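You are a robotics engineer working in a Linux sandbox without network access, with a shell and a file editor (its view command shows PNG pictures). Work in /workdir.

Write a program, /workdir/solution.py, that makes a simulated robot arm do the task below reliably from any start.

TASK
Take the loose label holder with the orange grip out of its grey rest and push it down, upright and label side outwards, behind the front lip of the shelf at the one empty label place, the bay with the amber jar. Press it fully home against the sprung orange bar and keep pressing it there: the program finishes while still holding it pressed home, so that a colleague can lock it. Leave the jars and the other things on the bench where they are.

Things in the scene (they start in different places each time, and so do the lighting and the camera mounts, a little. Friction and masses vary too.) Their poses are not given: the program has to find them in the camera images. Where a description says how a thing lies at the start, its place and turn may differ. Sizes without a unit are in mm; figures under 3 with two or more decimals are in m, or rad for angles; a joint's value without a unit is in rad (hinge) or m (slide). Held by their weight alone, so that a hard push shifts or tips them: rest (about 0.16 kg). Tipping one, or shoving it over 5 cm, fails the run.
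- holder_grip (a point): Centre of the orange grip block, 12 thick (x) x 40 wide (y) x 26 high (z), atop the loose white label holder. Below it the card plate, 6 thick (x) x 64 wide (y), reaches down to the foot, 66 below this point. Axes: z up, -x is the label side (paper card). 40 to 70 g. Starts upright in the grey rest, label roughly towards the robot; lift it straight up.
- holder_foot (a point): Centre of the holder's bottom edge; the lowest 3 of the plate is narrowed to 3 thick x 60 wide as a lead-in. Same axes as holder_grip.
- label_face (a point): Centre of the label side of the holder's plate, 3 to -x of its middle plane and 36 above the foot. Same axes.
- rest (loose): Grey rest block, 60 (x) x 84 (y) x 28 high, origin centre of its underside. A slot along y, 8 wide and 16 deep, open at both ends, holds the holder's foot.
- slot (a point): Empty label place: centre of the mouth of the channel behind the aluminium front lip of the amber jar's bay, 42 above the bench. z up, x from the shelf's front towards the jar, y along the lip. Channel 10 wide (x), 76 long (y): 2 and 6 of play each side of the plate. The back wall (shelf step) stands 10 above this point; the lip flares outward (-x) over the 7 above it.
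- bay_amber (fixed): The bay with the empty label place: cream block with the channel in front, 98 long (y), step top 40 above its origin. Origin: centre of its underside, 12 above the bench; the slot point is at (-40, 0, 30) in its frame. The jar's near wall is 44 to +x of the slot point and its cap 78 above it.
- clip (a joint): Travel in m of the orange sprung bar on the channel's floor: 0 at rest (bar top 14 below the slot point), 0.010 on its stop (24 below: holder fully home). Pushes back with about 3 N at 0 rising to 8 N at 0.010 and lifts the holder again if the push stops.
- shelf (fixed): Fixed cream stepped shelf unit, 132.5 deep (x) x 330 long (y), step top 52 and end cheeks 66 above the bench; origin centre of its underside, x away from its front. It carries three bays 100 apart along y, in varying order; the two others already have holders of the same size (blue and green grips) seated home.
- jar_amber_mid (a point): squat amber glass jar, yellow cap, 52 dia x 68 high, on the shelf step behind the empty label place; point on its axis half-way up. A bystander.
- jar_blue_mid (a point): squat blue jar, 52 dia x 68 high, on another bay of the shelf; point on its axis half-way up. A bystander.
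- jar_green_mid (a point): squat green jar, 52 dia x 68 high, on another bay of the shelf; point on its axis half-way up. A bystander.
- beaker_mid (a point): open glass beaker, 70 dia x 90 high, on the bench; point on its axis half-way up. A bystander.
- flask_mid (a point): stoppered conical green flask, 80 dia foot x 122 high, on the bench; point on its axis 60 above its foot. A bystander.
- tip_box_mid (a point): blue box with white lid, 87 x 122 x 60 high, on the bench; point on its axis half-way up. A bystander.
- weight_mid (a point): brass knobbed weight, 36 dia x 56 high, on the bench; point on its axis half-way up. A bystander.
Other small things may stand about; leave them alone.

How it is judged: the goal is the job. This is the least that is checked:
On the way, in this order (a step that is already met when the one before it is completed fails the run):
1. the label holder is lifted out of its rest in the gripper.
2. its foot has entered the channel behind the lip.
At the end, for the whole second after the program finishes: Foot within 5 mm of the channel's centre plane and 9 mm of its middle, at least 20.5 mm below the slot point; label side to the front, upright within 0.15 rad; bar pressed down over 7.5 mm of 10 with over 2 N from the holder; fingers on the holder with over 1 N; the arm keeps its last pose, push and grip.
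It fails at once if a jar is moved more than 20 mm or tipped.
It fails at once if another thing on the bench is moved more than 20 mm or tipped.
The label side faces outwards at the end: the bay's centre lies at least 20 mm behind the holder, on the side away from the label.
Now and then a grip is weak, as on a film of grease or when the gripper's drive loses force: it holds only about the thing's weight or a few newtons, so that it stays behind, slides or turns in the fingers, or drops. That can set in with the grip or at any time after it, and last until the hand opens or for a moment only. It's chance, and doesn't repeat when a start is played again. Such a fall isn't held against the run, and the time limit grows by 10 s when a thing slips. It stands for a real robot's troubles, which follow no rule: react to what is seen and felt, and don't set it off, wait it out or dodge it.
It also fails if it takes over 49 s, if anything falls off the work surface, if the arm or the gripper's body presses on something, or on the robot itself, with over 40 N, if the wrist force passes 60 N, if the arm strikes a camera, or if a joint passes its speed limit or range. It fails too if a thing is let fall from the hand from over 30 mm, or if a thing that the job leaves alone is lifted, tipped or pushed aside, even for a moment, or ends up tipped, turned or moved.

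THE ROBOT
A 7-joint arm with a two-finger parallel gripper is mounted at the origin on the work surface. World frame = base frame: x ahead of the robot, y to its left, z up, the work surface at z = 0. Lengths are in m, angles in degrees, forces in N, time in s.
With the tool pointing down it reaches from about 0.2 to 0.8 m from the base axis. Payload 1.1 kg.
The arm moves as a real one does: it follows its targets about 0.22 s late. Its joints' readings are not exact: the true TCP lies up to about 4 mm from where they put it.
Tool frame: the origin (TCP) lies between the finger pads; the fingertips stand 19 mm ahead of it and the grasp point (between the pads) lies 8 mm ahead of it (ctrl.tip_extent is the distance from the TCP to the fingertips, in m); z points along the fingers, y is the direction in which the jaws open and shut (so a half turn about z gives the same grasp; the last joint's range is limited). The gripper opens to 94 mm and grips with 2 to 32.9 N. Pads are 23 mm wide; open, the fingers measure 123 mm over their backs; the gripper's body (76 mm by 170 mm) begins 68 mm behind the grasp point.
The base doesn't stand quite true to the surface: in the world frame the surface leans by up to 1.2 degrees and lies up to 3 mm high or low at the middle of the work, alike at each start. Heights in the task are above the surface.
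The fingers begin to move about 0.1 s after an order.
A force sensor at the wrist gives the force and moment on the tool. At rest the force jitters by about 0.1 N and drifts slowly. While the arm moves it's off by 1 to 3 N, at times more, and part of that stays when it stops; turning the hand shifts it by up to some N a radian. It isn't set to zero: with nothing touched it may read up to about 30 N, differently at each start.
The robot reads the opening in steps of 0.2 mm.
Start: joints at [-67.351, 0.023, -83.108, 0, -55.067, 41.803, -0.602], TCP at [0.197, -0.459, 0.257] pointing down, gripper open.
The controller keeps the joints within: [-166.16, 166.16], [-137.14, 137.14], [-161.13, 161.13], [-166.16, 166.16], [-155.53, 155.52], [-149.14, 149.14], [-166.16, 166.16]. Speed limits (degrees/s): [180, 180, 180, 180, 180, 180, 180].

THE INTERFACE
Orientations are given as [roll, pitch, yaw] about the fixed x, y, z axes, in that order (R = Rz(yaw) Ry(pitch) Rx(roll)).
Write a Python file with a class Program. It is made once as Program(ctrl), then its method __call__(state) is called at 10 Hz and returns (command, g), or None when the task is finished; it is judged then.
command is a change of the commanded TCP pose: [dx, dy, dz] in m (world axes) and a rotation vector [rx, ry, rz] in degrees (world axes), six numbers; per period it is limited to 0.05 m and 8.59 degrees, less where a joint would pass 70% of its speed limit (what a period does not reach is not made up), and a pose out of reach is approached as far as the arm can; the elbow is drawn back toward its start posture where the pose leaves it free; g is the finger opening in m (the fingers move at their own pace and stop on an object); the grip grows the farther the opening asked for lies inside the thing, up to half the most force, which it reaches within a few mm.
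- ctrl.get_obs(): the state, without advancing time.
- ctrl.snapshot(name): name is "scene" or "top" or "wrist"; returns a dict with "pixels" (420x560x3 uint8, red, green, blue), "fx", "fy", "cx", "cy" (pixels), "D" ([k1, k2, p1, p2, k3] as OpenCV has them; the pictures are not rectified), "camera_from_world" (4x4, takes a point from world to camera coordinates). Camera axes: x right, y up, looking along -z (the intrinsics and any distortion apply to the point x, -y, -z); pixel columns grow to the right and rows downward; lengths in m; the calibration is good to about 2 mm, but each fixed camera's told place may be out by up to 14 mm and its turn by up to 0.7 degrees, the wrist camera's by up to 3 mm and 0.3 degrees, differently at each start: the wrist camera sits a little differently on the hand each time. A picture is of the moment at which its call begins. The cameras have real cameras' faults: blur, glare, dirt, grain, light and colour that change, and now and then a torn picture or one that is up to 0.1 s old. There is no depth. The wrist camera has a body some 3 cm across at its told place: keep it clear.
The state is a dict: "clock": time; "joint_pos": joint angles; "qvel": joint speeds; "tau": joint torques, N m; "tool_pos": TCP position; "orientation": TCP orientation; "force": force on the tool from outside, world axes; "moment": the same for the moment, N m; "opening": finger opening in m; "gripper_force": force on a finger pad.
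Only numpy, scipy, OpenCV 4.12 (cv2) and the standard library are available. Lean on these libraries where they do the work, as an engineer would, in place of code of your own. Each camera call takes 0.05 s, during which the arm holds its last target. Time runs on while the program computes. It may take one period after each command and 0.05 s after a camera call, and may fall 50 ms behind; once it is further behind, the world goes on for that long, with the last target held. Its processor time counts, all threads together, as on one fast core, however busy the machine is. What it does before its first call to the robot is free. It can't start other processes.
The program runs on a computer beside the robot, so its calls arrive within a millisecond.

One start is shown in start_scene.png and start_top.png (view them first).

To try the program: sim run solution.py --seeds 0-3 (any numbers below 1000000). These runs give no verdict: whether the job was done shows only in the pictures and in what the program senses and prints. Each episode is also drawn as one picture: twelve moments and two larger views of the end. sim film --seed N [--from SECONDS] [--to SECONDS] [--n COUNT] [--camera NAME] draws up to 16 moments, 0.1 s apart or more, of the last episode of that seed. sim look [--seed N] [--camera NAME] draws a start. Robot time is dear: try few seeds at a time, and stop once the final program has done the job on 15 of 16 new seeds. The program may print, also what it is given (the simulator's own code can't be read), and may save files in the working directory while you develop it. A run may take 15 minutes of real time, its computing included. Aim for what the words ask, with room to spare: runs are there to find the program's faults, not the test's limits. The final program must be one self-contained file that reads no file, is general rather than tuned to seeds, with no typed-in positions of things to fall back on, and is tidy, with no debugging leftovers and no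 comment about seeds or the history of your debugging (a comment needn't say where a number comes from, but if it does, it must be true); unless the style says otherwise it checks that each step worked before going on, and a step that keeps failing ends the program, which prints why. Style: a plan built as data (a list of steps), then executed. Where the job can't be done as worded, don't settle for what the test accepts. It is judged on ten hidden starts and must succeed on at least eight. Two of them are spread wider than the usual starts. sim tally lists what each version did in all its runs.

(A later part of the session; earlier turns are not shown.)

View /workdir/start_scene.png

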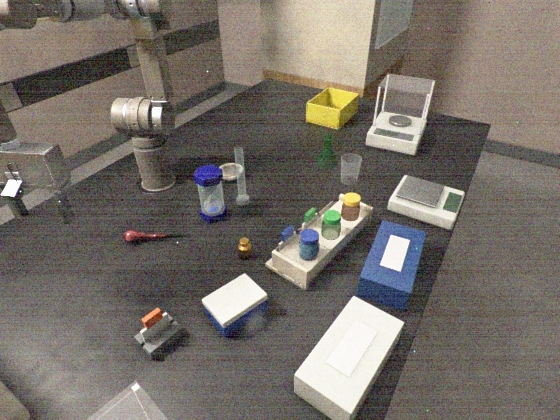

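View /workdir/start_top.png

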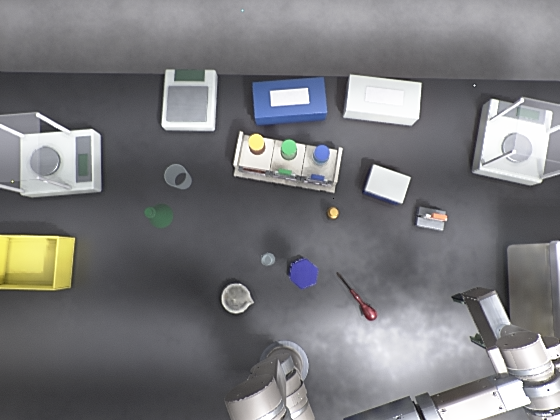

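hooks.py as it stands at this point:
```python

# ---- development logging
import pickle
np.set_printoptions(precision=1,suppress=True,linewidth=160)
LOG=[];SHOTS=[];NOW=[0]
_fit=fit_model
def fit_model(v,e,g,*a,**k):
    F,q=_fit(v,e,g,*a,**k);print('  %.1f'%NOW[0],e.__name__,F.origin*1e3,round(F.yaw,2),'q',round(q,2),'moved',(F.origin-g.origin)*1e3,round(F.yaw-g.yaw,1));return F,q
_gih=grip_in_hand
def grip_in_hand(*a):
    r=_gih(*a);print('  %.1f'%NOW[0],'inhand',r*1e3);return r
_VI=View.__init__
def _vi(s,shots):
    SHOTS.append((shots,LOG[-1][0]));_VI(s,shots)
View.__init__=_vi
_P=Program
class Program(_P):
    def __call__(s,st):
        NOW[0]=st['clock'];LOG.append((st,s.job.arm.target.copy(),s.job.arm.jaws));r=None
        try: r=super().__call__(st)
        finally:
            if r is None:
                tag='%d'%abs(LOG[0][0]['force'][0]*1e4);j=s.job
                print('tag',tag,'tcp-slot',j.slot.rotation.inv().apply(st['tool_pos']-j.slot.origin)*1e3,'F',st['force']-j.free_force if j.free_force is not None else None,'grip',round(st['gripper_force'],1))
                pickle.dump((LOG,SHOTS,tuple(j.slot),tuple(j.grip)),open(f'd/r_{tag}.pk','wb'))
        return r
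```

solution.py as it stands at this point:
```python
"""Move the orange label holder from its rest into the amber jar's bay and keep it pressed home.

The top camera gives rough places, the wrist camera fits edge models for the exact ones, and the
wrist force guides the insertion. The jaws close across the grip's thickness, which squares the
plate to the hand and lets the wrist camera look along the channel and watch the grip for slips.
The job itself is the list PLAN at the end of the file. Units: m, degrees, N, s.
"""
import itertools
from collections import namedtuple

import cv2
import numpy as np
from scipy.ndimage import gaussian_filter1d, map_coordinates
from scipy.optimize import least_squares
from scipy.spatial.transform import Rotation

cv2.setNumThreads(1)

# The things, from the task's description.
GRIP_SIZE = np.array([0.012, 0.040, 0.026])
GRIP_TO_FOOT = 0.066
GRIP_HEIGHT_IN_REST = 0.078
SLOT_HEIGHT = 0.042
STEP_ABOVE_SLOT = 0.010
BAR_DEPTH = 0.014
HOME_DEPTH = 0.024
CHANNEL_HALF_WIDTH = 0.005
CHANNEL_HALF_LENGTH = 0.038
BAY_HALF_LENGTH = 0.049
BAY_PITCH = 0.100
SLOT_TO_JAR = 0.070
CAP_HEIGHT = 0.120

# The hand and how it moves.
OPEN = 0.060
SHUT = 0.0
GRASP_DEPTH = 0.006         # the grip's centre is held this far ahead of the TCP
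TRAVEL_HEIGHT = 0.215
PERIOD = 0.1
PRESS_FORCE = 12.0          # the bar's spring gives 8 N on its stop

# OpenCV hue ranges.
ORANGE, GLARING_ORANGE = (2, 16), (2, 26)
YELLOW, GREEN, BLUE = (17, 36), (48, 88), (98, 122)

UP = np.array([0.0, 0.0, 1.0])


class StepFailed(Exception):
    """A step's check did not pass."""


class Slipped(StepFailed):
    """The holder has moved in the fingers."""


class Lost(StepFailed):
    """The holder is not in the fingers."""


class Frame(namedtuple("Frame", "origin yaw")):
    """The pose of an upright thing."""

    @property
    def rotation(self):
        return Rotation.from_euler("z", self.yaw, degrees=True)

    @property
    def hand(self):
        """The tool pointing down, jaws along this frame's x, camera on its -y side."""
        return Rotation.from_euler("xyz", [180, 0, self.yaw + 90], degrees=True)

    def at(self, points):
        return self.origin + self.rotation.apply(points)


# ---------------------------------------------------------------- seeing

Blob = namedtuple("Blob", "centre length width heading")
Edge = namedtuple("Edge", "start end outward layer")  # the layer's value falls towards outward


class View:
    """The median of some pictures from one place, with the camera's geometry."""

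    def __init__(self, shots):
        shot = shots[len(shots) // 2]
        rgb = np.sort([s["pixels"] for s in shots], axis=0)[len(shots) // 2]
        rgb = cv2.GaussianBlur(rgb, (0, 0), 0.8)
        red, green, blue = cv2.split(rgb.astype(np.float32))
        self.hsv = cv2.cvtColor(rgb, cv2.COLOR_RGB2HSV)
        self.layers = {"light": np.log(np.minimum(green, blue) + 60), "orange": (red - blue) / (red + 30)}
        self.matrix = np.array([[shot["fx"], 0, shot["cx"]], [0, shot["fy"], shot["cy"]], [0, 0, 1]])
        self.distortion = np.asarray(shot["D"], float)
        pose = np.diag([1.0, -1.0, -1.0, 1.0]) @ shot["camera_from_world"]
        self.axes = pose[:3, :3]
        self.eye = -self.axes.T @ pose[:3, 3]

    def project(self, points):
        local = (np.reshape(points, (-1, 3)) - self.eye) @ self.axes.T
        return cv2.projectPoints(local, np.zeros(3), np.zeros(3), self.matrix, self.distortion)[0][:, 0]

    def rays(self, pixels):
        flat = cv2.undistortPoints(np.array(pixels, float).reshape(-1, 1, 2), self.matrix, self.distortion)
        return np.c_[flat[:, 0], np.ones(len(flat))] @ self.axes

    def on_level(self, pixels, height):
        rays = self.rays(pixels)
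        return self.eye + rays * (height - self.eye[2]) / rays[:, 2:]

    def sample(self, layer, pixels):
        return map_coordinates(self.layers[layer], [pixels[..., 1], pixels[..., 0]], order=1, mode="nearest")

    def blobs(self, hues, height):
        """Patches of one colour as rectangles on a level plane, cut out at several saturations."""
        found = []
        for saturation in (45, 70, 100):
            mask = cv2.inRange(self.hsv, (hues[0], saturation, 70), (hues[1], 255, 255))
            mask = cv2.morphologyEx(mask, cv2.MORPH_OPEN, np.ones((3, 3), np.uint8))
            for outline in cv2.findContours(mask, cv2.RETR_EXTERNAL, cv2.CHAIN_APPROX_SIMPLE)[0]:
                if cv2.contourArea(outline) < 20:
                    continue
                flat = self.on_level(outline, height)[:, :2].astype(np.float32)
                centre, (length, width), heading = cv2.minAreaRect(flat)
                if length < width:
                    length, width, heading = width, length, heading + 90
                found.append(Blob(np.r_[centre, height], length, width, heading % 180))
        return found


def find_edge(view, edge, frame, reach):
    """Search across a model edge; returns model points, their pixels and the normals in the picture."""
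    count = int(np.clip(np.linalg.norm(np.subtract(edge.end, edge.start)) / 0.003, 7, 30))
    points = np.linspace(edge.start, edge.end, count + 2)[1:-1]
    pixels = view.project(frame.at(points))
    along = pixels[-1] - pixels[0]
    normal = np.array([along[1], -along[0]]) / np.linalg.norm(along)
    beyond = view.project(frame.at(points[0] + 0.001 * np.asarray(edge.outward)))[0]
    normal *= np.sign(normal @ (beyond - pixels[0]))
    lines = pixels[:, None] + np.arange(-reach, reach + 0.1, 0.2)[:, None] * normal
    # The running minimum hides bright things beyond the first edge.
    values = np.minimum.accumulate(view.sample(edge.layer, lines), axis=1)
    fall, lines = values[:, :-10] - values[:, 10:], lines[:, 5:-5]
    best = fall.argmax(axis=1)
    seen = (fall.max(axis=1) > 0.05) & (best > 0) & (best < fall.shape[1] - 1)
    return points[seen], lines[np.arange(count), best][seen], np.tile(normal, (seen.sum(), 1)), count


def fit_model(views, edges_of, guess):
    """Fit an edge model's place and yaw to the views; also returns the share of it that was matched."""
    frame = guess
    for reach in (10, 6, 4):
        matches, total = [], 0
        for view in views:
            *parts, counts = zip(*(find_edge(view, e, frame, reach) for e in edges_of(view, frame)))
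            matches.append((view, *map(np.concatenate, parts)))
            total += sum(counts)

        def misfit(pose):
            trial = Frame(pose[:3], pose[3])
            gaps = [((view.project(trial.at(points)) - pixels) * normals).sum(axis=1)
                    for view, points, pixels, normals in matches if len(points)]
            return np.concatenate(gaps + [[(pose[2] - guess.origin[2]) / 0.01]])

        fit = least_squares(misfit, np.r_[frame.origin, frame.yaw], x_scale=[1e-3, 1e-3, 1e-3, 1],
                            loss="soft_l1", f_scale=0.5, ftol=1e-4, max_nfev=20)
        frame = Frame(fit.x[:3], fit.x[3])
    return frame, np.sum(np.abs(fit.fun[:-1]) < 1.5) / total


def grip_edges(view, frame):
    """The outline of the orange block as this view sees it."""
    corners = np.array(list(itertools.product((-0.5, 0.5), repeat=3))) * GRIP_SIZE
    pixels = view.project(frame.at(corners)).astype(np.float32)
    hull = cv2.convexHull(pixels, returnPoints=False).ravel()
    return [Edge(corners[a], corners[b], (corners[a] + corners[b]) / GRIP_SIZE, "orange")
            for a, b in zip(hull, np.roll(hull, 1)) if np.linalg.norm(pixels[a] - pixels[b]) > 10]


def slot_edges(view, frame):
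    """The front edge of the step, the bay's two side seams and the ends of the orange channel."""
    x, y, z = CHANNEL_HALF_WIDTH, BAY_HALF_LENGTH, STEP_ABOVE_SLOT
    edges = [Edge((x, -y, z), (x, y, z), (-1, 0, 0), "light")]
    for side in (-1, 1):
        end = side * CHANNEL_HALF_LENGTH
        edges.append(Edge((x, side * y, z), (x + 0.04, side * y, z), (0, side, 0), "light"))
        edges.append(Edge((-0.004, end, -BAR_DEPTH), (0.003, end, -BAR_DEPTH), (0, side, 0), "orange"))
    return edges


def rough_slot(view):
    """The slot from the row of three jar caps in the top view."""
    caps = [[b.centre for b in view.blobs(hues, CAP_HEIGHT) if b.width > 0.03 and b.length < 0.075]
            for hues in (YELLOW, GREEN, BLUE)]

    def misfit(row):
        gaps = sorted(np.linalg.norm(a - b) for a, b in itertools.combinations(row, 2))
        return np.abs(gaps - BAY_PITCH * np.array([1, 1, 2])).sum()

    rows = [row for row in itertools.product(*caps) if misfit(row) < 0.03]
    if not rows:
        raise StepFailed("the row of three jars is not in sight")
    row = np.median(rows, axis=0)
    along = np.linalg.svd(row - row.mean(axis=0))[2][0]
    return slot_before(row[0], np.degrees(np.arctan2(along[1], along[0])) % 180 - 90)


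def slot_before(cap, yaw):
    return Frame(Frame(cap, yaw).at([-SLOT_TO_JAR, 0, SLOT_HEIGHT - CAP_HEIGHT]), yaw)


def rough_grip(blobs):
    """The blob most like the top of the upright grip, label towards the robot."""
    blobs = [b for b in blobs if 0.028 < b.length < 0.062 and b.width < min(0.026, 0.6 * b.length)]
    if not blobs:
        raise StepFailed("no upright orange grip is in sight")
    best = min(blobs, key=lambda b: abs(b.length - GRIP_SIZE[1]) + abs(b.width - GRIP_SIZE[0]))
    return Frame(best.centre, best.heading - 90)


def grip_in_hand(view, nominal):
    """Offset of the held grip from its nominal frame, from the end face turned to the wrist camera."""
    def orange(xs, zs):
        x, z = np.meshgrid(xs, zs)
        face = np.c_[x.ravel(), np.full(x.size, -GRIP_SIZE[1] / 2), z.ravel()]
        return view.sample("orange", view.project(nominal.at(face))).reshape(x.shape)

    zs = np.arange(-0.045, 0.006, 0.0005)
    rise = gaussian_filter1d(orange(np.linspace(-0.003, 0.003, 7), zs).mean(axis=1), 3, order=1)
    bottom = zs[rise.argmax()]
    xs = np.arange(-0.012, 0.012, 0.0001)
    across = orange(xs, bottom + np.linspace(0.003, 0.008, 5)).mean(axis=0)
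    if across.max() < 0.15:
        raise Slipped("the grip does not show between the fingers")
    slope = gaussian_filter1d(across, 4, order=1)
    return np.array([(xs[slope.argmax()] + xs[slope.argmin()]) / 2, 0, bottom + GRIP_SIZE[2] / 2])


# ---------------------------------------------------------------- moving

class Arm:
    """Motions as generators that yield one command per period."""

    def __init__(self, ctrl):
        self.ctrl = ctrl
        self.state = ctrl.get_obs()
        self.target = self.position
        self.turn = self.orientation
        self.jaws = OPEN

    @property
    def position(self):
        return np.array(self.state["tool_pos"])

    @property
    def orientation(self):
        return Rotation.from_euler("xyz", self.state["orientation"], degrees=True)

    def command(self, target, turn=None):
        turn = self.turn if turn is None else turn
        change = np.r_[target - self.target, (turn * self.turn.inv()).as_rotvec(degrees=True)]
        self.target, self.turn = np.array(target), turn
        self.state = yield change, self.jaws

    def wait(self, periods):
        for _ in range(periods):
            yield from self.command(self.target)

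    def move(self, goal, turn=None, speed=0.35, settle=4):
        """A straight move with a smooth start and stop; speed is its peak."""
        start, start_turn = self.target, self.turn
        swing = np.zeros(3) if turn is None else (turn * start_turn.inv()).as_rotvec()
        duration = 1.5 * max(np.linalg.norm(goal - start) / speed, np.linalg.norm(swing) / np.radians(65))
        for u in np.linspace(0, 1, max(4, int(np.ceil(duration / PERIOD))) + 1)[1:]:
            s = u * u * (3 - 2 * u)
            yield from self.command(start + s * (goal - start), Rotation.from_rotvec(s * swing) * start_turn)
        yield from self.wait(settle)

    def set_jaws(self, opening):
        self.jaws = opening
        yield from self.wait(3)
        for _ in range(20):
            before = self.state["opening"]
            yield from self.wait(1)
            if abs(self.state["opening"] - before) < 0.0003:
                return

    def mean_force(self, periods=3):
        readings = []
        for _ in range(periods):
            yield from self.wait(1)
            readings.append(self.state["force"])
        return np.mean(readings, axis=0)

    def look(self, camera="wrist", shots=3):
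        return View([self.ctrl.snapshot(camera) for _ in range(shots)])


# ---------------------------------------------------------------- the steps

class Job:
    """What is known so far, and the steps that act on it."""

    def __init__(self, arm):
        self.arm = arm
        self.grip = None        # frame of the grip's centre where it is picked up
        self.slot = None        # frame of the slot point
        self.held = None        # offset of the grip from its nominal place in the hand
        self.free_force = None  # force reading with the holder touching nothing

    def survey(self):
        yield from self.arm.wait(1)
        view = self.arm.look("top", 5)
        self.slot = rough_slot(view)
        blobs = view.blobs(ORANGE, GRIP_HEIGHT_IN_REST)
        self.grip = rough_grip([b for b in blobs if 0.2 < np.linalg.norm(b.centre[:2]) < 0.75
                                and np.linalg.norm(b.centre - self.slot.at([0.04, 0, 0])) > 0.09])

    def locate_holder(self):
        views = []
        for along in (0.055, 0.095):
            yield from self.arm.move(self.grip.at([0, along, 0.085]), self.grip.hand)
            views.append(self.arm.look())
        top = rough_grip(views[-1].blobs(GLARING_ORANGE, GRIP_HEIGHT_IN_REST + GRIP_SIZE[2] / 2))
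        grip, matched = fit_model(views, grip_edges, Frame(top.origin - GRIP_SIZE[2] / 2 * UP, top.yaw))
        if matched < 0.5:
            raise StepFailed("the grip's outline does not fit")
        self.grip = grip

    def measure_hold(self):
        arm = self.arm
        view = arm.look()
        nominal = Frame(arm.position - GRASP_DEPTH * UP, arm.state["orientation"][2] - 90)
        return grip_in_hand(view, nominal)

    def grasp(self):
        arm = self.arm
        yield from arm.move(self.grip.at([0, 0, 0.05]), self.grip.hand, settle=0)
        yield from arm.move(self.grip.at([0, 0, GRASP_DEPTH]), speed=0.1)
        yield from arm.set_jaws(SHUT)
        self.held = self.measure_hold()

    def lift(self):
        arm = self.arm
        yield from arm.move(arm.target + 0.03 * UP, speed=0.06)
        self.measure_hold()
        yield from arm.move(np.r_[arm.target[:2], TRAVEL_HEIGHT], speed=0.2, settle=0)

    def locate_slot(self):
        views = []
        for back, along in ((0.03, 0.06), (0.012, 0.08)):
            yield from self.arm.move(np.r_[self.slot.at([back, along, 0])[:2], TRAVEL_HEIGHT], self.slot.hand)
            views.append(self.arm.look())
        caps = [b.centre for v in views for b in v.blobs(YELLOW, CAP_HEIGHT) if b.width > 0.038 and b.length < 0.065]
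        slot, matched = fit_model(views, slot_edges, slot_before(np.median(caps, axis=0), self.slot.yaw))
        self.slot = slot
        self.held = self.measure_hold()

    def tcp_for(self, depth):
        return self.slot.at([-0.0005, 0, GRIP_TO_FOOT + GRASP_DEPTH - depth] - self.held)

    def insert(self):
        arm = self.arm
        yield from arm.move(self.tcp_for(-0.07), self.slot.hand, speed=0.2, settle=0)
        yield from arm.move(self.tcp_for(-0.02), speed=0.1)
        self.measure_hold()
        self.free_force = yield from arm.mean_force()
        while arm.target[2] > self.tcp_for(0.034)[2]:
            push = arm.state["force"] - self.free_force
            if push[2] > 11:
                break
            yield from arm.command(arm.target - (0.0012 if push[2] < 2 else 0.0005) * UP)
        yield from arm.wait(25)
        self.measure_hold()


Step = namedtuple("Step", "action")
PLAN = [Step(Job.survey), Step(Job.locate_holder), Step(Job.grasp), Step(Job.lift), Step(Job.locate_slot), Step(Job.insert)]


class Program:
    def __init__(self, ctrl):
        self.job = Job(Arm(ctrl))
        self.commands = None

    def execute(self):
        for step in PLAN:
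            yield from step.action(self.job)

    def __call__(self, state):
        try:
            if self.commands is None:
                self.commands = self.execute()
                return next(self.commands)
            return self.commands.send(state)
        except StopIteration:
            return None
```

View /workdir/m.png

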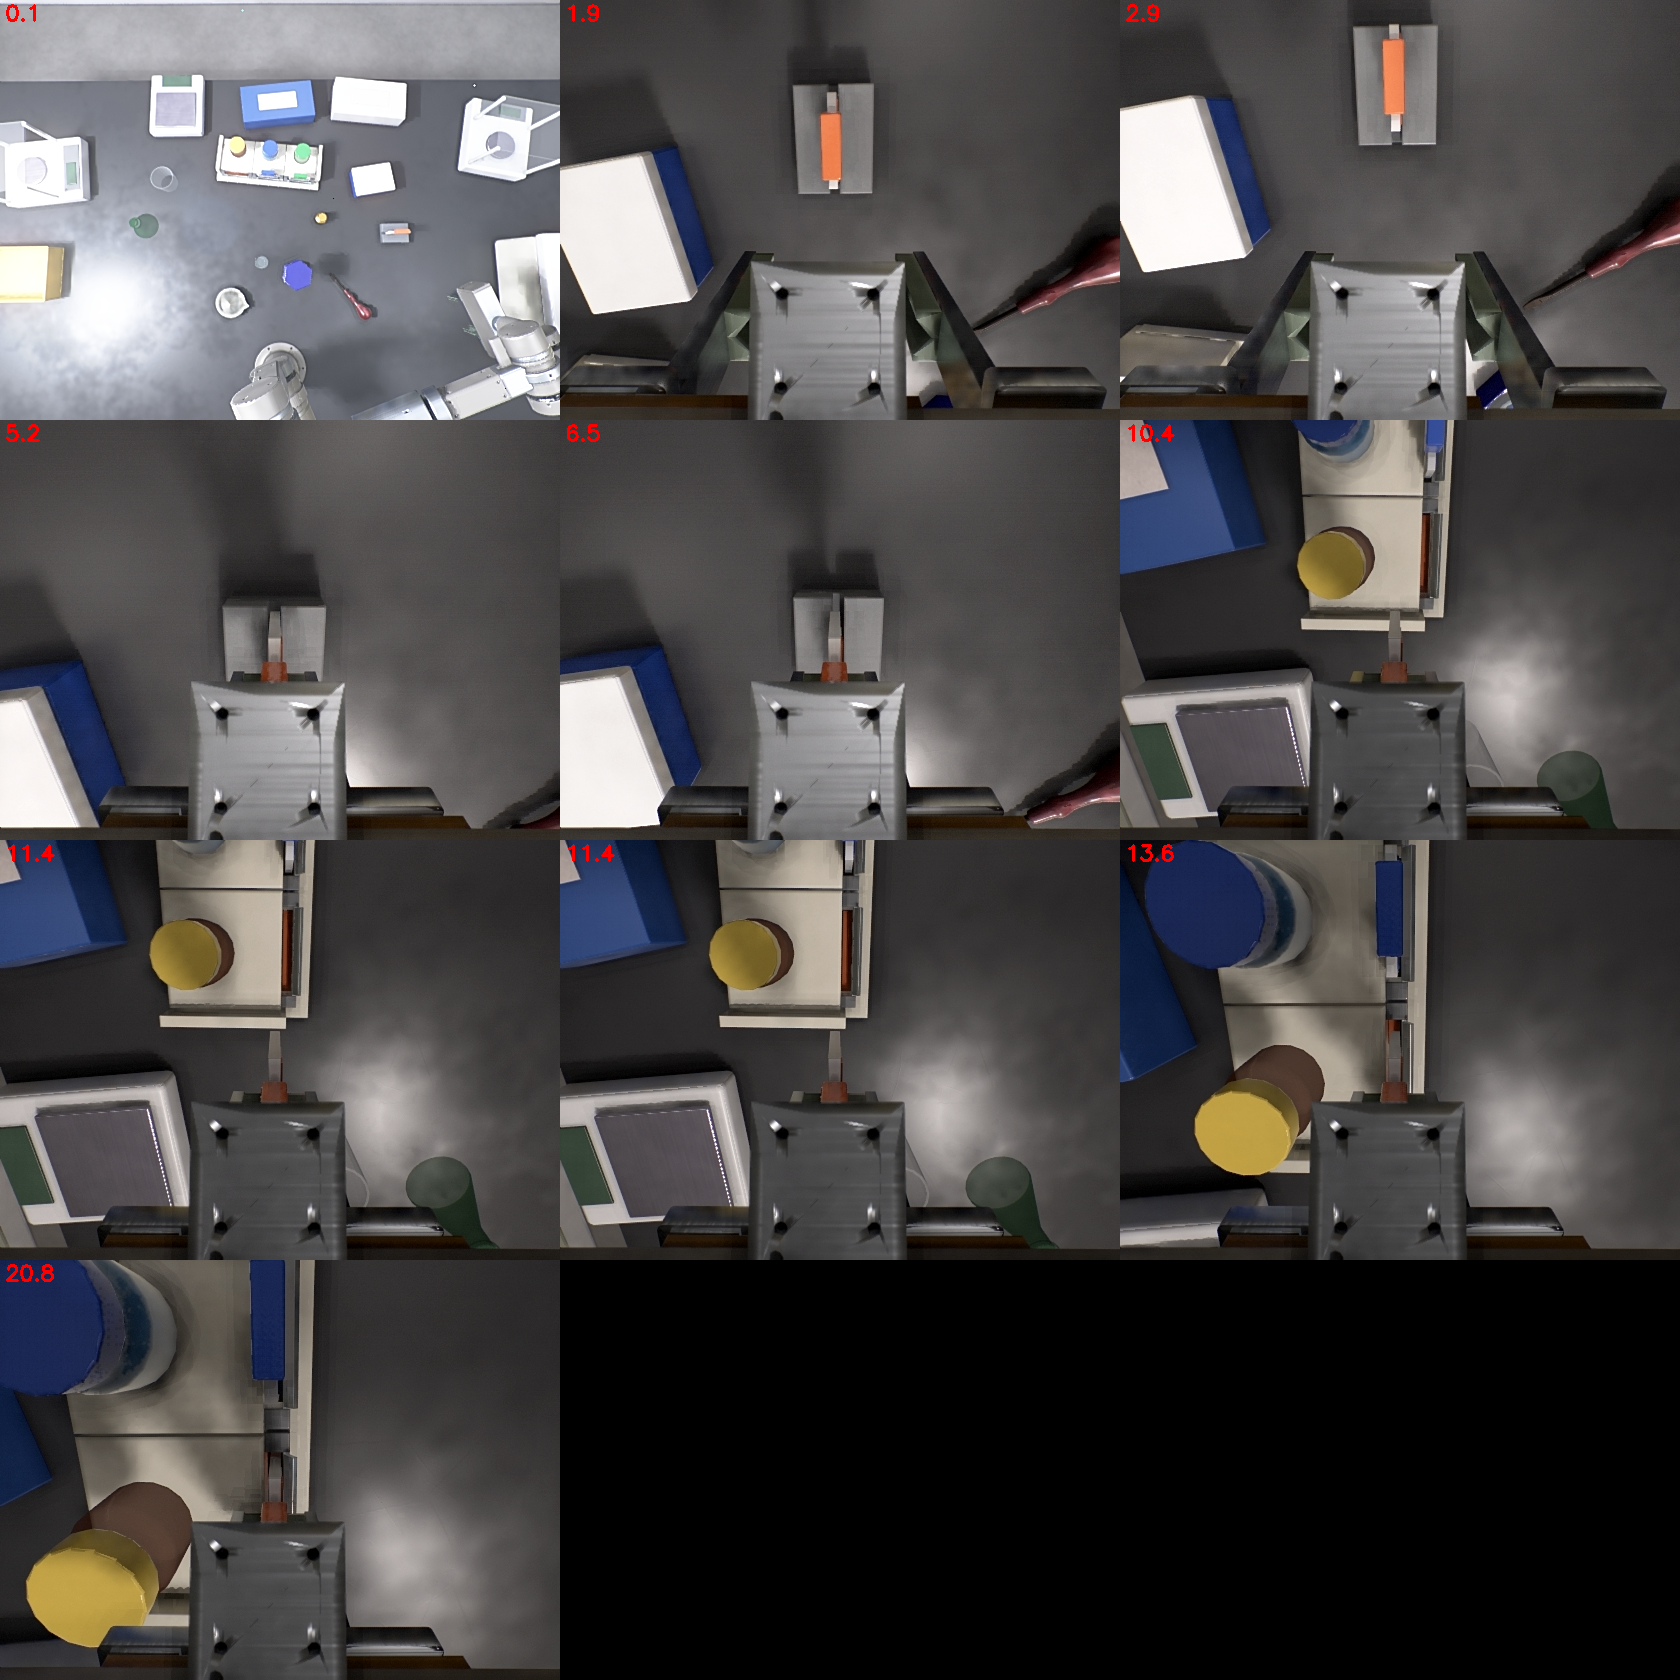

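```bash
cd /workdir; python3 - <<'E'
s=open('solution.py').read()
s=s[:s.index('# ---------------------------------------------------------------- the steps')]
s=s.replace('''PRESS_FORCE = 12.0          # the bar's spring gives 8 N on its stop
''','''PRESS_BAND = (10.5, 15.0)   # the bar's spring gives 8 N on its stop
TOUCH_FORCE = 1.8
FIRM_GRIP = 10.0
SLIP = 0.003                # a shift in the fingers beyond this is a slip
AIMS = [(-0.0005, 0.0), (-0.002, 0.005), (-0.002, -0.005)]  # offsets from the slot point, tried in turn
''')
s=s.replace('''SHUT = 0.0
''','''LOOSE = 0.026               # lets go of the grip but keeps the holder from leaning far
SHUT = 0.0
''')
s=s.replace('''    for side in (-1, 1):
        end = side * CHANNEL_HALF_LENGTH
        edges.append(Edge((x, side * y, z), (x + 0.04, side * y, z), (0, side, 0), "light"))
        edges.append(Edge((-0.004, end, -BAR_DEPTH), (0.003, end, -BAR_DEPTH), (0, side, 0), "orange"))
    return edges''','''    for side in seams:
        edges.append(Edge((x, side * y, z), (x + 0.04, side * y, z), (0, side, 0), "light"))
    for side in (-1, 1):
        end = side * CHANNEL_HALF_LENGTH
        edges.append(Edge((-0.004, end, -BAR_DEPTH), (0.003, end, -BAR_DEPTH), (0, side, 0), "orange"))
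    return [e for e in edges if view.project(frame.at(e.start))[0, 1] < CLEAR_ROWS]''')
s=s.replace('''def slot_edges(view, frame):
    """The front edge of the step, the bay's two side seams and the ends of the orange channel."""''','''def slot_edges(seams, view, frame):
    """The front edge of the step, the seams to the next bays and the ends of the orange channel."""''')
s=s.replace('''UP = np''','''CLEAR_ROWS = 240            # below this row the hand hides the middle of the wrist picture

UP = np''')
s=s.replace('''    return slot_before(row[0], np.degrees(np.arctan2(along[1], along[0])) % 180 - 90)''','''    slot = slot_before(row[0], np.degrees(np.arctan2(along[1], along[0])) % 180 - 90)
    return slot, set(np.sign(slot.local(row[1:])[:, 1]))''').replace('caps in the top view."""','caps in the top view, and the sides on which it has a next bay."""')
s=s.replace('''        return self.origin + self.rotation.apply(points)
''','''        return self.origin + self.rotation.apply(points)

    def local(self, points):
        return self.rotation.apply(points - self.origin, inverse=True)
''').replace('from collections import namedtuple\n','from collections import Counter, namedtuple\nfrom functools import partial\n')
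s+='''# ---------------------------------------------------------------- the steps

class Job:
    """What is known so far, and the steps that act on it."""

    def __init__(self, arm):
        self.arm = arm
        self.grip = None        # frame of the grip's centre where it is picked up
        self.slot = None        # frame of the slot point
        self.seams = None       # sides of the slot that have a next bay
        self.held = None        # offset of the grip from its nominal place in the hand
        self.held_first = None  # the same, as it was when the fingers closed
        self.free_force = None  # force reading with the holder touching nothing
        self.bar_height = None  # TCP height at which the foot touches the bar
        self.aims = itertools.cycle(AIMS)

    def push(self):
        """Force on the holder, in the slot's axes."""
        return self.slot.rotation.apply(self.arm.state["force"] - self.free_force, inverse=True)

    def foot_depth(self):
        return GRIP_TO_FOOT + GRASP_DEPTH - self.held[2] - self.slot.local(self.arm.position)[2]

    def tcp_for(self, depth, aim):
        """TCP position that puts the foot at a depth below the slot point."""
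        return self.slot.at(np.r_[aim, GRIP_TO_FOOT + GRASP_DEPTH - depth] - self.held)

    def check_not_lost(self):
        if self.arm.state["opening"] < GRIP_SIZE[0] / 3:
            raise Lost("the fingers are empty")

    def measure_hold(self, view=None):
        self.check_not_lost()
        nominal = Frame(self.arm.position - GRASP_DEPTH * UP, self.arm.state["orientation"][2] - 90)
        self.held = grip_in_hand(view or self.arm.look(), nominal)

    def check_hold(self):
        self.measure_hold()
        shift = self.held[2] - self.held_first[2]
        if abs(shift) > SLIP:
            raise Slipped(f"the holder slid {1000 * shift:.0f} mm in the fingers")
        if self.arm.state["gripper_force"] < FIRM_GRIP:
            raise Slipped("the grip is weak")

    def close_on_grip(self):
        yield from self.arm.set_jaws(SHUT)
        self.measure_hold()
        self.held_first = self.held
        if abs(self.arm.state["opening"] - GRIP_SIZE[0]) > 0.002 or self.arm.state["gripper_force"] < FIRM_GRIP:
            raise Slipped("the fingers did not close firmly on the grip")

    def survey(self):
        yield from self.arm.wait(1)
        view = self.arm.look("top", 5)
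        self.slot, self.seams = rough_slot(view)
        self.grip = rough_grip([b for b in view.blobs(ORANGE, GRIP_HEIGHT_IN_REST)
                                if 0.2 < np.linalg.norm(b.centre[:2]) < 0.8
                                and np.linalg.norm(self.slot.local(b.centre)[:2] - [0.04, 0]) > 0.08])

    def locate_holder(self):
        views = []
        for along in (0.095, 0.050):
            yield from self.arm.move(self.grip.at([0, along, 0.095]), self.grip.hand)
            views.append(self.arm.look())
        top = rough_grip([b for b in views[0].blobs(GLARING_ORANGE, GRIP_HEIGHT_IN_REST + GRIP_SIZE[2] / 2)
                          if np.linalg.norm(b.centre - self.grip.origin) < 0.06])
        guess = Frame(top.origin - GRIP_SIZE[2] / 2 * UP, top.yaw)
        grip, matched = fit_model(views, grip_edges, guess)
        if matched < 0.5 or np.linalg.norm(grip.origin - guess.origin) > 0.015:
            raise StepFailed("the grip's outline does not fit")
        self.grip = grip

    def grasp(self):
        yield from self.arm.move(self.grip.at([0, 0, 0.05]), self.grip.hand, settle=0)
        yield from self.arm.move(self.grip.at([0, 0, GRASP_DEPTH]), speed=0.1)
        yield from self.close_on_grip()

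    def lift(self):
        """Lift in stages; after the first the foot is still in the rest's slot."""
        for height in (0.010, 0.040):
            yield from self.arm.move(self.grip.at([0, 0, GRASP_DEPTH + height]), speed=2 * height, settle=3)
            self.check_hold()
        yield from self.arm.move(np.r_[self.arm.target[:2], TRAVEL_HEIGHT], speed=0.15, settle=3)
        self.check_hold()

    def put_back(self):
        """Stand the holder in its rest again, let go and rise clear."""
        arm = self.arm
        sag = 0.0 if self.held is None else max(0.0, self.held_first[2] - self.held[2])
        seated = self.grip.at([0, 0, GRASP_DEPTH + sag])
        if arm.target[2] > seated[2] + 0.025:
            yield from arm.move(seated + 0.022 * UP, speed=0.15, settle=2)
        free_force = yield from arm.mean_force(2)
        while arm.target[2] > seated[2] + 0.002 and arm.state["force"][2] - free_force[2] < 3:
            yield from arm.command(arm.target - 0.002 * UP)
        yield from arm.wait(2)
        yield from self.let_go()

    def let_go(self):
        yield from self.arm.set_jaws(OPEN)
        yield from self.arm.move(self.arm.target + 0.06 * UP, settle=0)

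    def locate_slot(self):
        """Look from behind the step's edge, so that it stands out, and again from just above the slot."""
        arm, views, edges = self.arm, [], partial(slot_edges, self.seams)
        for back, along in ((0.028, 0.060), (0.014, 0.080)):
            yield from arm.move(np.r_[self.slot.at([back, along, 0])[:2], TRAVEL_HEIGHT], self.slot.hand)
            views.append(arm.look())
            self.measure_hold(views[-1])
            caps = [b.centre for view in views for b in view.blobs(YELLOW, CAP_HEIGHT)
                    if b.width > 0.038 and b.length < 0.06
                    and np.linalg.norm(self.slot.local(b.centre)[:2] - [SLOT_TO_JAR, 0]) < 0.05]
            if caps:
                self.slot = slot_before(np.median(caps, axis=0), self.slot.yaw)
        self.fit_slot(views, edges)
        yield from arm.move(self.tcp_for(-0.075, AIMS[0]), self.slot.hand, speed=0.2, settle=0)
        yield from arm.move(self.tcp_for(-0.024, AIMS[0]), speed=0.1)
        views.append(arm.look())
        self.measure_hold(views[-1])
        self.fit_slot(views, edges)

    def fit_slot(self, views, edges):
        slot, matched = fit_model(views, edges, self.slot)
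        if matched < 0.45 or abs(slot.origin[2] - SLOT_HEIGHT) > 0.015:
            raise StepFailed("the edges of the bay do not fit")
        self.slot = slot

    def insert(self):
        """Lower the foot to the bar, giving way to the lip's flare."""
        arm = self.arm
        yield from arm.move(self.tcp_for(-0.016, next(self.aims)), self.slot.hand, speed=0.05, settle=2)
        self.free_force = yield from arm.mean_force()
        while self.foot_depth() < BAR_DEPTH + 0.008:
            push = self.push()
            if self.foot_depth() < BAR_DEPTH / 2:
                if push[2] > 5:
                    raise StepFailed("the foot landed beside the channel")
            elif push[2] > TOUCH_FORCE:
                break
            give = np.where(np.abs(push[:2]) > 1.5, 0.0003 * np.sign(push[:2]), 0)
            yield from arm.command(arm.target + self.slot.rotation.apply(np.r_[give, -0.0012]))
        self.bar_height = arm.position[2]
        self.measure_hold()
        if self.foot_depth() < BAR_DEPTH / 3:
            raise StepFailed("the foot is not in the channel")

    def press(self):
        """Push the bar to its stop, and settle on a steady force above the spring's."""
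        arm, (low, high) = self.arm, PRESS_BAND
        self.check_hold()
        steady, on_stop = 0, False
        for _ in range(70):
            push, travel = self.push()[2], self.bar_height - arm.position[2]
            steady = steady + 1 if low < push < high else 0
            if steady >= 7 or travel > 0.016 or arm.state["gripper_force"] < FIRM_GRIP:
                break
            on_stop = on_stop or push > 9
            step = 0.0 if steady else 0.0002 * np.sign(low - push) if on_stop else 0.0008 if push < 6 else 0.0004
            yield from arm.command(arm.target - step * UP)
        self.check_hold()
        yield from arm.wait(1)
        push, travel = self.push()[2], self.bar_height - arm.position[2]
        if push < low - 1:
            raise Slipped("the push does not hold")
        if travel < 0.007 and self.foot_depth() < HOME_DEPTH - 0.003:
            raise StepFailed("the holder stopped short of home")
        print(f"Pressed home: {1000 * travel:.1f} mm of travel on the bar, holding {push:.1f} N.")

    def regrip(self):
        """Unload the bar, let the holder stand on it between loose fingers, and grip it anew."""
        arm = self.arm
        for _ in range(25):
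            if self.push()[2] < TOUCH_FORCE:
                break
            yield from arm.command(arm.target + 0.001 * UP)
        yield from arm.set_jaws(LOOSE)
        height = self.slot.origin[2] - BAR_DEPTH + GRIP_TO_FOOT + GRASP_DEPTH
        yield from arm.move(np.r_[arm.target[:2], height], speed=0.04, settle=2)
        self.free_force = yield from arm.mean_force(2)
        self.bar_height = arm.position[2]
        yield from self.close_on_grip()

    def withdraw(self):
        yield from self.arm.move(self.arm.target + 0.01 * UP, speed=0.03, settle=0)
        yield from self.arm.move(np.r_[self.arm.target[:2], TRAVEL_HEIGHT], speed=0.2, settle=0)


# ---------------------------------------------------------------- the plan

# A step names the one that follows it, and for each kind of failure the one that deals with it.
Step = namedtuple("Step", "name action then on_failure")

PLAN = [
    Step("survey", Job.survey, "locate holder", {StepFailed: "survey"}),
    Step("locate holder", Job.locate_holder, "grasp", {StepFailed: "locate holder"}),
    Step("grasp", Job.grasp, "lift", {StepFailed: "let go"}),
    Step("lift", Job.lift, "locate slot", {Lost: "let go", StepFailed: "put back"}),
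    Step("locate slot", Job.locate_slot, "insert", {Lost: None, StepFailed: "withdraw"}),
    Step("insert", Job.insert, "press", {Lost: None, StepFailed: "withdraw"}),
    Step("press", Job.press, None, {Slipped: "regrip", Lost: "regrip", StepFailed: "withdraw"}),
    # Reached only after a failure.
    Step("let go", Job.let_go, "locate holder", {}),
    Step("put back", Job.put_back, "locate holder", {}),
    Step("withdraw", Job.withdraw, "locate slot", {}),
    Step("regrip", Job.regrip, "press", {StepFailed: "regrip"}),
]
MAX_FAILURES = 4


def execute(plan, job):
    steps, failures = {step.name: step for step in plan}, Counter()
    step = plan[0]
    while step:
        try:
            yield from step.action(job)
            following = step.then
        except StepFailed as failure:
            failures[step.name] += 1
            following = step.on_failure.get(type(failure), step.on_failure.get(StepFailed))
            if following is None or failures[step.name] >= MAX_FAILURES:
                print(f"Giving up at '{step.name}': {failure}.")
                return
            print(f"'{step.name}' failed at {job.arm.state['clock']:.1f} s: {failure}; next '{following}'.")
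        step = steps.get(following)


class Program:
    def __init__(self, ctrl):
        self.job = Job(Arm(ctrl))
        self.commands = execute(PLAN, self.job)

    def __call__(self, state):
        self.job.arm.state = state
        return next(self.commands, None)
'''
s=s.replace("self.state = yield change","yield change")
open('solution.py','w').write(s)
h=open('hooks.py').read().replace("e.__name__","getattr(e,'__name__','slot')");open('hooks.py','w').write(h)
E
cat > a3.py <<'E'
from solution import *
import pickle,glob
np.set_printoptions(precision=1,suppress=True)
L,S,slot,grip=pickle.load(open('d/r_10693.pk','rb'))
V=[View(s) for s,_ in S];g,se=rough_slot(V[0]);print(se)
for ii in([5,6],[5,6,8]):
    F,q=fit_model([V[i] for i in ii],partial(slot_edges,se),g);print(F.origin*1e3,F.yaw,q)
base=S[0][0][0]
for f in sorted(glob.glob('pics/look_*.png'),key=lambda f:int(f[10:-4])):
    if f.endswith('_9.png'):continue
    v=View([dict(base,pixels=cv2.imread(f)[...,::-1])])
    try: g,se=rough_slot(v);print(f,g.origin*1e3,round(g.yaw))
    except StepFailed as e: print(f,e)
    for b in v.blobs(ORANGE,.078):
        if .028<b.length<.062 and b.width<min(.026,.6*b.length) and np.linalg.norm(g.local(b.centre)[:2]-[.04,0])>.08:
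            u,w=v.project(b.centre)[0].round().astype(int);print('    ',b.centre[:2]*1e3,np.array(b[1:4])*[1e3,1e3,1],v.hsv[w,u])
E
for s in $(seq 20 39); do sim look --seed $s --camera top >/dev/null; done; python3 a3.py
```

```text
{np.float64(-1.0)}
[609.2 127.5  27.9] -6.776860646797476 0.8947368421052632
[609.7 128.4  37.8] -6.873689525950716 0.7134146341463414
pics/look_1.png [538.7 102.5  42. ] -15
     [400.4 808.6] [47.8  8.9 88.9] [ 13  49 109]
     [ 387.4 -361. ] [52.9 24.7 62.1] [ 11 130 250]
     [ 387.7 -361. ] [47.7 20.9 64.8] [ 11 130 250]
     [ 388.1 -359.7] [39.2 16.5 62.1] [ 11 132 250]
pics/look_2.png [480.1   6.5  42. ] 13
     [ 362.5 -444.8] [ 51.3  18.9 106.5] [ 11 114 252]
     [ 362.5 -445.3] [ 44.6  15.  109.8] [ 11 114 252]
pics/look_3.png [523.6 110.3  42. ] -14
     [ 347.2 -378.4] [57.3 24.6 97.8] [ 11 149 230]
     [ 165.  -235.8] [32.6 17.   4.8] [  2 108 185]
     [ 347.7 -379.8] [54.3 21.1 97.8] [ 11 149 230]
     [ 347.3 -381.8] [ 50.9  17.4 102.3] [ 11 151 229]
pics/look_4.png [ 551.2 -128.4   42. ] 1
     [ 465.4 -407. ] [59.5 22.6 98.2] [  9 135 234]
     [752.5 704. ] [40.2 18.4 94.5] [ 14  47 162]
     [1101.  -871.9] [ 30.5  11.6 133.5] [ 14  47 113]
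     [1112.1 -826.2] [ 35.9  16.3 133.6] [ 16  51 114]
     [1119.6  357.5] [ 33.1  17.8 114.6] [ 16  46 149]
     [1132.3  207. ] [ 40.1  19.2 137.3] [ 16  49 150]
     [1164.1 -254.6] [59.1 25.5 67. ] [ 17  50 138]
     [306.4 593. ] [29.6  8.9  2.1] [  7 108  71]
     [ 464.9 -407.4] [52.8 18.6 98.2] [ 10 137 224]
     [ 464.6 -408.7] [43.  14.6 98.2] [  9 134 219]
pics/look_5.png [565.4 188.9  42. ] -14
     [ 382.1 -194. ] [ 47.7  22.7 115. ] [ 12 118 251]
     [ 381.5 -194.3] [ 42.2  18.7 115. ] [ 12 118 251]
     [ 382.1 -194. ] [ 36.7  12.  115. ] [ 12 118 251]
pics/look_6.png [609.6 128.3  42. ] -7
     [ 413.8 -374.5] [46.6 15.2 88.8] [ 11  94 250]
     [ 413.8 -373. ] [37.3  9.1 88.8] [ 11  94 250]
pics/look_7.png [456.7 127.5  42. ] -5
     [-53.3 -20.6] [62.  23.9 44.5] [ 13  58 110]
     [ -68.6 -804.3] [ 44.4  18.8 146.8] [ 13  68 146]
     [  31.7 -746.2] [43.3 23.   0.6] [ 15  57 171]
     [266.1 613.4] [37.6 21.6  8.7] [ 8 65 86]
     [323.3 618. ] [ 34.7  20.2 160. ] [10 87 76]
     [ 310.8 -342.8] [50.  21.5 82.3] [ 12 114 252]
     [990.8 830.5] [ 30.9  17.5 174.6] [ 12  52 132]
     [ 310.5 -342.7] [42.6 17.9 87. ] [ 12 114 252]
     [324.5 620.3] [ 33.9  15.1 160. ] [10 87 76]
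     [ 915.3 -118.1] [31.9 16.9 88. ] [ 15  86 121]
     [920.4 228.7] [31.5 17.9 80.6] [ 14  94 114]
     [ 933.7 -617.1] [ 49.8  14.5 159.5] [ 15  81 120]
     [ 946.4 -482.5] [54.8 18.4 71.6] [ 14  89 120]
     [ 946.5 -166.9] [ 39.5  20.1 120.4] [ 14  82 124]
     [ 984.5 -227.6] [37.9 16.6 15.1] [ 16  96 122]
     [1017.6  248.6] [41.5 24.  89.3] [ 13  84 121]
pics/look_8.png [518.3 -47.1  42. ] -9
     [ 383.8 -407. ] [53.7 25.7 67. ] [ 12 137 248]
     [ 384.2 -407.6] [50.8 21.1 66.9] [ 12 137 248]
     [ 384.2 -406.1] [42.3 16.6 67. ] [ 12 137 242]
pics/look_10.png [492.7 213.7  42. ] 0
     [ 347.1 -291. ] [42.9 17.9 65.5] [ 13 102 252]
     [ 347.4 -291.2] [37.4 13.9 65.5] [ 13 102 252]
pics/look_11.png [415.2 -49.1  42. ] -12
     [-95.  -53.2] [ 52.4  25.9 178.3] [ 15  58 106]
     [ 268.2 -335.8] [ 55.4  25.7 102.2] [ 12 137 252]
     [ 268.2 -335.2] [ 49.1  21.4 106.3] [ 12 137 252]
     [ 267.4 -334.4] [ 39.5  16.7 106.3] [ 12 136 252]
pics/look_12.png [542.9 138.7  42. ] 5
     [ 446.  -326.9] [ 52.3  22.8 102.6] [ 11 140 236]
     [ 446.  -328.3] [ 48.   19.5 104.6] [ 11 140 237]
     [ 446.2 -328.7] [ 40.4  15.5 100. ] [ 11 140 237]
pics/look_13.png [588.4 -86.6  42. ] -13
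     [ 241.4 -194. ] [31.2 12.6 43.7] [  3  74 149]
     [ 489. -365.] [50.6 24.7 89. ] [ 11 125 251]
     [545.5 739.8] [54.6 12.3 89. ] [ 15  72 135]
     [694.9 157.1] [ 59.6  13.2 167.2] [ 9 56 86]
     [750.5 717.7] [49.2 14.4 94.1] [ 8 49 83]
     [755.5 640.8] [43.7 16.  89.1] [ 6 47 87]
     [ 390.  -844.9] [35.6 12.3 88.8] [  4  75 105]
     [ 489.  -363.5] [41.1 18.5 89. ] [ 11 125 251]
     [544.  736.7] [48.4  9.2 89. ] [ 16  75 136]
     [ 585.2 -280.3] [49.9  9.4 89.2] [ 14  89 114]
     [ 489.1 -361.8] [37.6 12.3 89. ] [ 11 124 252]
pics/look_14.png [566.7  -0.2  42. ] -1
     [-115.  -77.] [28.7 13.7 88.2] [16 73 91]
     [ -54.7 -760.1] [51.8 16.8 88.6] [ 15  54 165]
     [  38.  -813.7] [ 34.7  17.9 173.4] [ 15  53 115]
     [  76.6 -814.7] [ 31.9  13.8 113.2] [ 14  47 168]
     [ 439.9 -342. ] [54.5 22.8 75.9] [ 11 155 242]
     [ 148.7 -258. ] [38.8 23.1 88.3] [  3 121 145]
     [ 204.3 -219.3] [41.3 14.7 43.7] [  2 117 129]
     [ 439.9 -342. ] [47.3 18.3 76.3] [ 11 155 242]
pics/look_15.png [578.3 236.8  42. ] -3
     [ 168.  -764.9] [ 30.   14.5 143.6] [ 15  51 121]
     [ 478.2 -231.8] [ 46.8  22.1 100.2] [ 10 113 253]
     [ 477.4 -232.2] [39.7 18.5 98.4] [ 10 116 233]
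     [1168.3 -218.5] [46.4 10.7 89.9] [ 12 107 146]
pics/look_16.png [575.4 -43.4  42. ] 4
     [ 436.6 -303.5] [37.3 15.2 88.9] [  9 110 201]
     [ 435.  -303.4] [31.1 12.2 88.9] [  9 113 206]
pics/look_17.png [547.6 102.2  42. ] -8
     [ 355.1 -262.6] [ 49.2  22.6 114.7] [ 10 136 247]
     [1118.2  595.9] [ 36.7  14.4 138.4] [ 16  50 132]
     [ 355.1 -262.5] [ 43.7  19.9 114.7] [ 10 136 247]
     [ 740.9 -362.8] [28.8  9.8 89.5] [12 79 71]
     [ 355.3 -263.2] [ 36.9  14.6 114.7] [ 10 136 247]
pics/look_18.png [450.8  31.5  42. ] -15
     [ 359.9 -260.2] [50.2 22.4 77.5] [ 11 130 252]
     [ 360.5 -260. ] [42.5 18.  88.7] [ 11 130 252]
     [ 359.4 -259.8] [37.9 13.9 74.7] [ 11 130 252]
pics/look_19.png [484.6 -65.4  42. ] -6
     [-136.7 -774.2] [55.1 13.7 88.6] [ 14  61 117]
     [-91.8 691.1] [38.7 16.  88.1] [16 57 76]
     [784.9 389.2] [32.9 15.6  1.3] [ 16  51 222]
     [-126.1 -631.6] [ 53.1  18.2 112.8] [ 16  69 192]
     [-106.8 -789.6] [33.6 13.8 88.6] [ 15  71 161]
     [-10.3  47.1] [28.9 16.8 88.4] [ 16  70 156]
     [43.7 25.9] [ 48.7  20.3 147.1] [ 16  71 169]
     [ 72.6 -14.1] [32.  11.4 88.5] [ 16  72 163]
     [ 847.7 -188.7] [ 43.6  12.7 177.6] [12 70 91]
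     [ 396.9 -360.9] [48.8 21.8 58.9] [ 12 151 248]
pics/look_20.png [493.1  -5.3  42. ] 4
pics/look_21.png [578.1 -53.3  42. ] -2
     [ 436.6 -120.9] [ 36.6  16.  137.8] [ 15 119 172]
     [ 457.8 -279.7] [41.9 23.5 62.1] [ 10 145 243]
     [ 458.1 -279.1] [35.2 18.  62.1] [ 10 145 243]
pics/look_22.png [539.5 177.3  42. ] -5
     [ 421.9 -337.1] [52.8 24.9 62.1] [ 10 141 233]
     [729.  691.7] [51.1 15.7 70.4] [  8  48 123]
     [ 422.2 -337.3] [47.3 21.5 58.9] [ 10 141 233]
     [ 422.2 -336.5] [40.6 16.6 62.1] [ 10 141 233]
pics/look_23.png [514.8 -82.5  42. ] -9
     [ 428.9 -359.1] [55.5 25.4 72.9] [ 10 134 248]
     [ 429.8 -358.6] [49.3 21.5 70.4] [ 10 130 249]
     [ 428.8 -358.3] [38.7 16.3 77.6] [ 10 134 248]
pics/look_24.png [510.4 140.9  42. ] 2
     [-117.8 -202.4] [55.1 16.5 88.1] [ 13  53 110]
     [-12.4 465.5] [43.2 19.8 15.6] [16 61 71]
     [ 79.8 669.8] [ 38.6  15.4 139. ] [16 65 75]
     [574.  611.2] [37.1 12.3 89. ] [ 15  56 141]
     [ 765.8 -671.2] [ 29.3  14.7 165.7] [ 16  62 184]
     [ 873.2 -414. ] [28.1 11.9 70.2] [ 16  65 203]
     [ 537.3 -738.1] [31.9 15.8 89. ] [ 16  80 165]
     [ 370.5 -349. ] [43.2 18.1 88.7] [ 13 142 239]
     [ 387.2 -133.8] [36.4 19.9 30.3] [ 16 169 160]
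pics/look_25.png [496.4  -5.7  42. ] 13
     [ 346.1 -377.6] [ 51.7  21.7 106.5] [ 10 124 254]
     [ 345.9 -377.2] [ 44.9  18.6 104.8] [ 10 124 254]
     [ 345.9 -378.7] [ 34.2  11.3 106.6] [ 10 124 254]
pics/look_26.png [600.6 -43.3  42. ] -6
     [ -47.3 -808.4] [ 39.9   8.8 173.3] [ 14  47 163]
     [ 462.4 -332.3] [51.1 23.2 74.8] [ 13 125 245]
     [ 462.4 -331.9] [44.5 20.  72.9] [ 13 125 245]
     [ 462. -331.] [35.6 14.7 70.4] [ 13 125 245]
pics/look_27.png [583.7  86.9  42. ] 6
     [ 423.  -429.2] [44.3 15.6 82.5] [ 16 104 245]
     [635.1 545. ] [50.6  9.2  2.2] [ 12  54 108]
     [701.  722.2] [40.  19.  89.1] [ 11  52 183]
     [932.9 -93.5] [ 53.   17.3 107.1] [ 14 105 177]
     [987.  175.2] [37.  10.6 79.2] [ 15 101 197]
     [998.6 787.3] [43.9 13.4 89.6] [ 15 103 206]
     [1072.3  505.2] [54.3 24.1 89.4] [ 15 101 217]
pics/look_28.png [559.2  96.6  42. ] 2
     [ 408.2 -238.2] [44.5 23.2 62.1] [ 15 128 252]
     [ 407.9 -237.3] [40.4 19.1 62.1] [ 15 128 252]
     [ 407.9 -237.3] [34.9 13.7 62.1] [ 15 128 252]
pics/look_29.png [479.8  87.1  42. ] -7
     [ 334.2 -399.2] [45.5 19.6 72.8] [ 10 109 239]
     [ 334.2 -397.7] [42.8 16.3 70.3] [ 10 109 239]
     [ 332.7 -400.3] [29.5  9.6 70.3] [ 10 109 239]
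```

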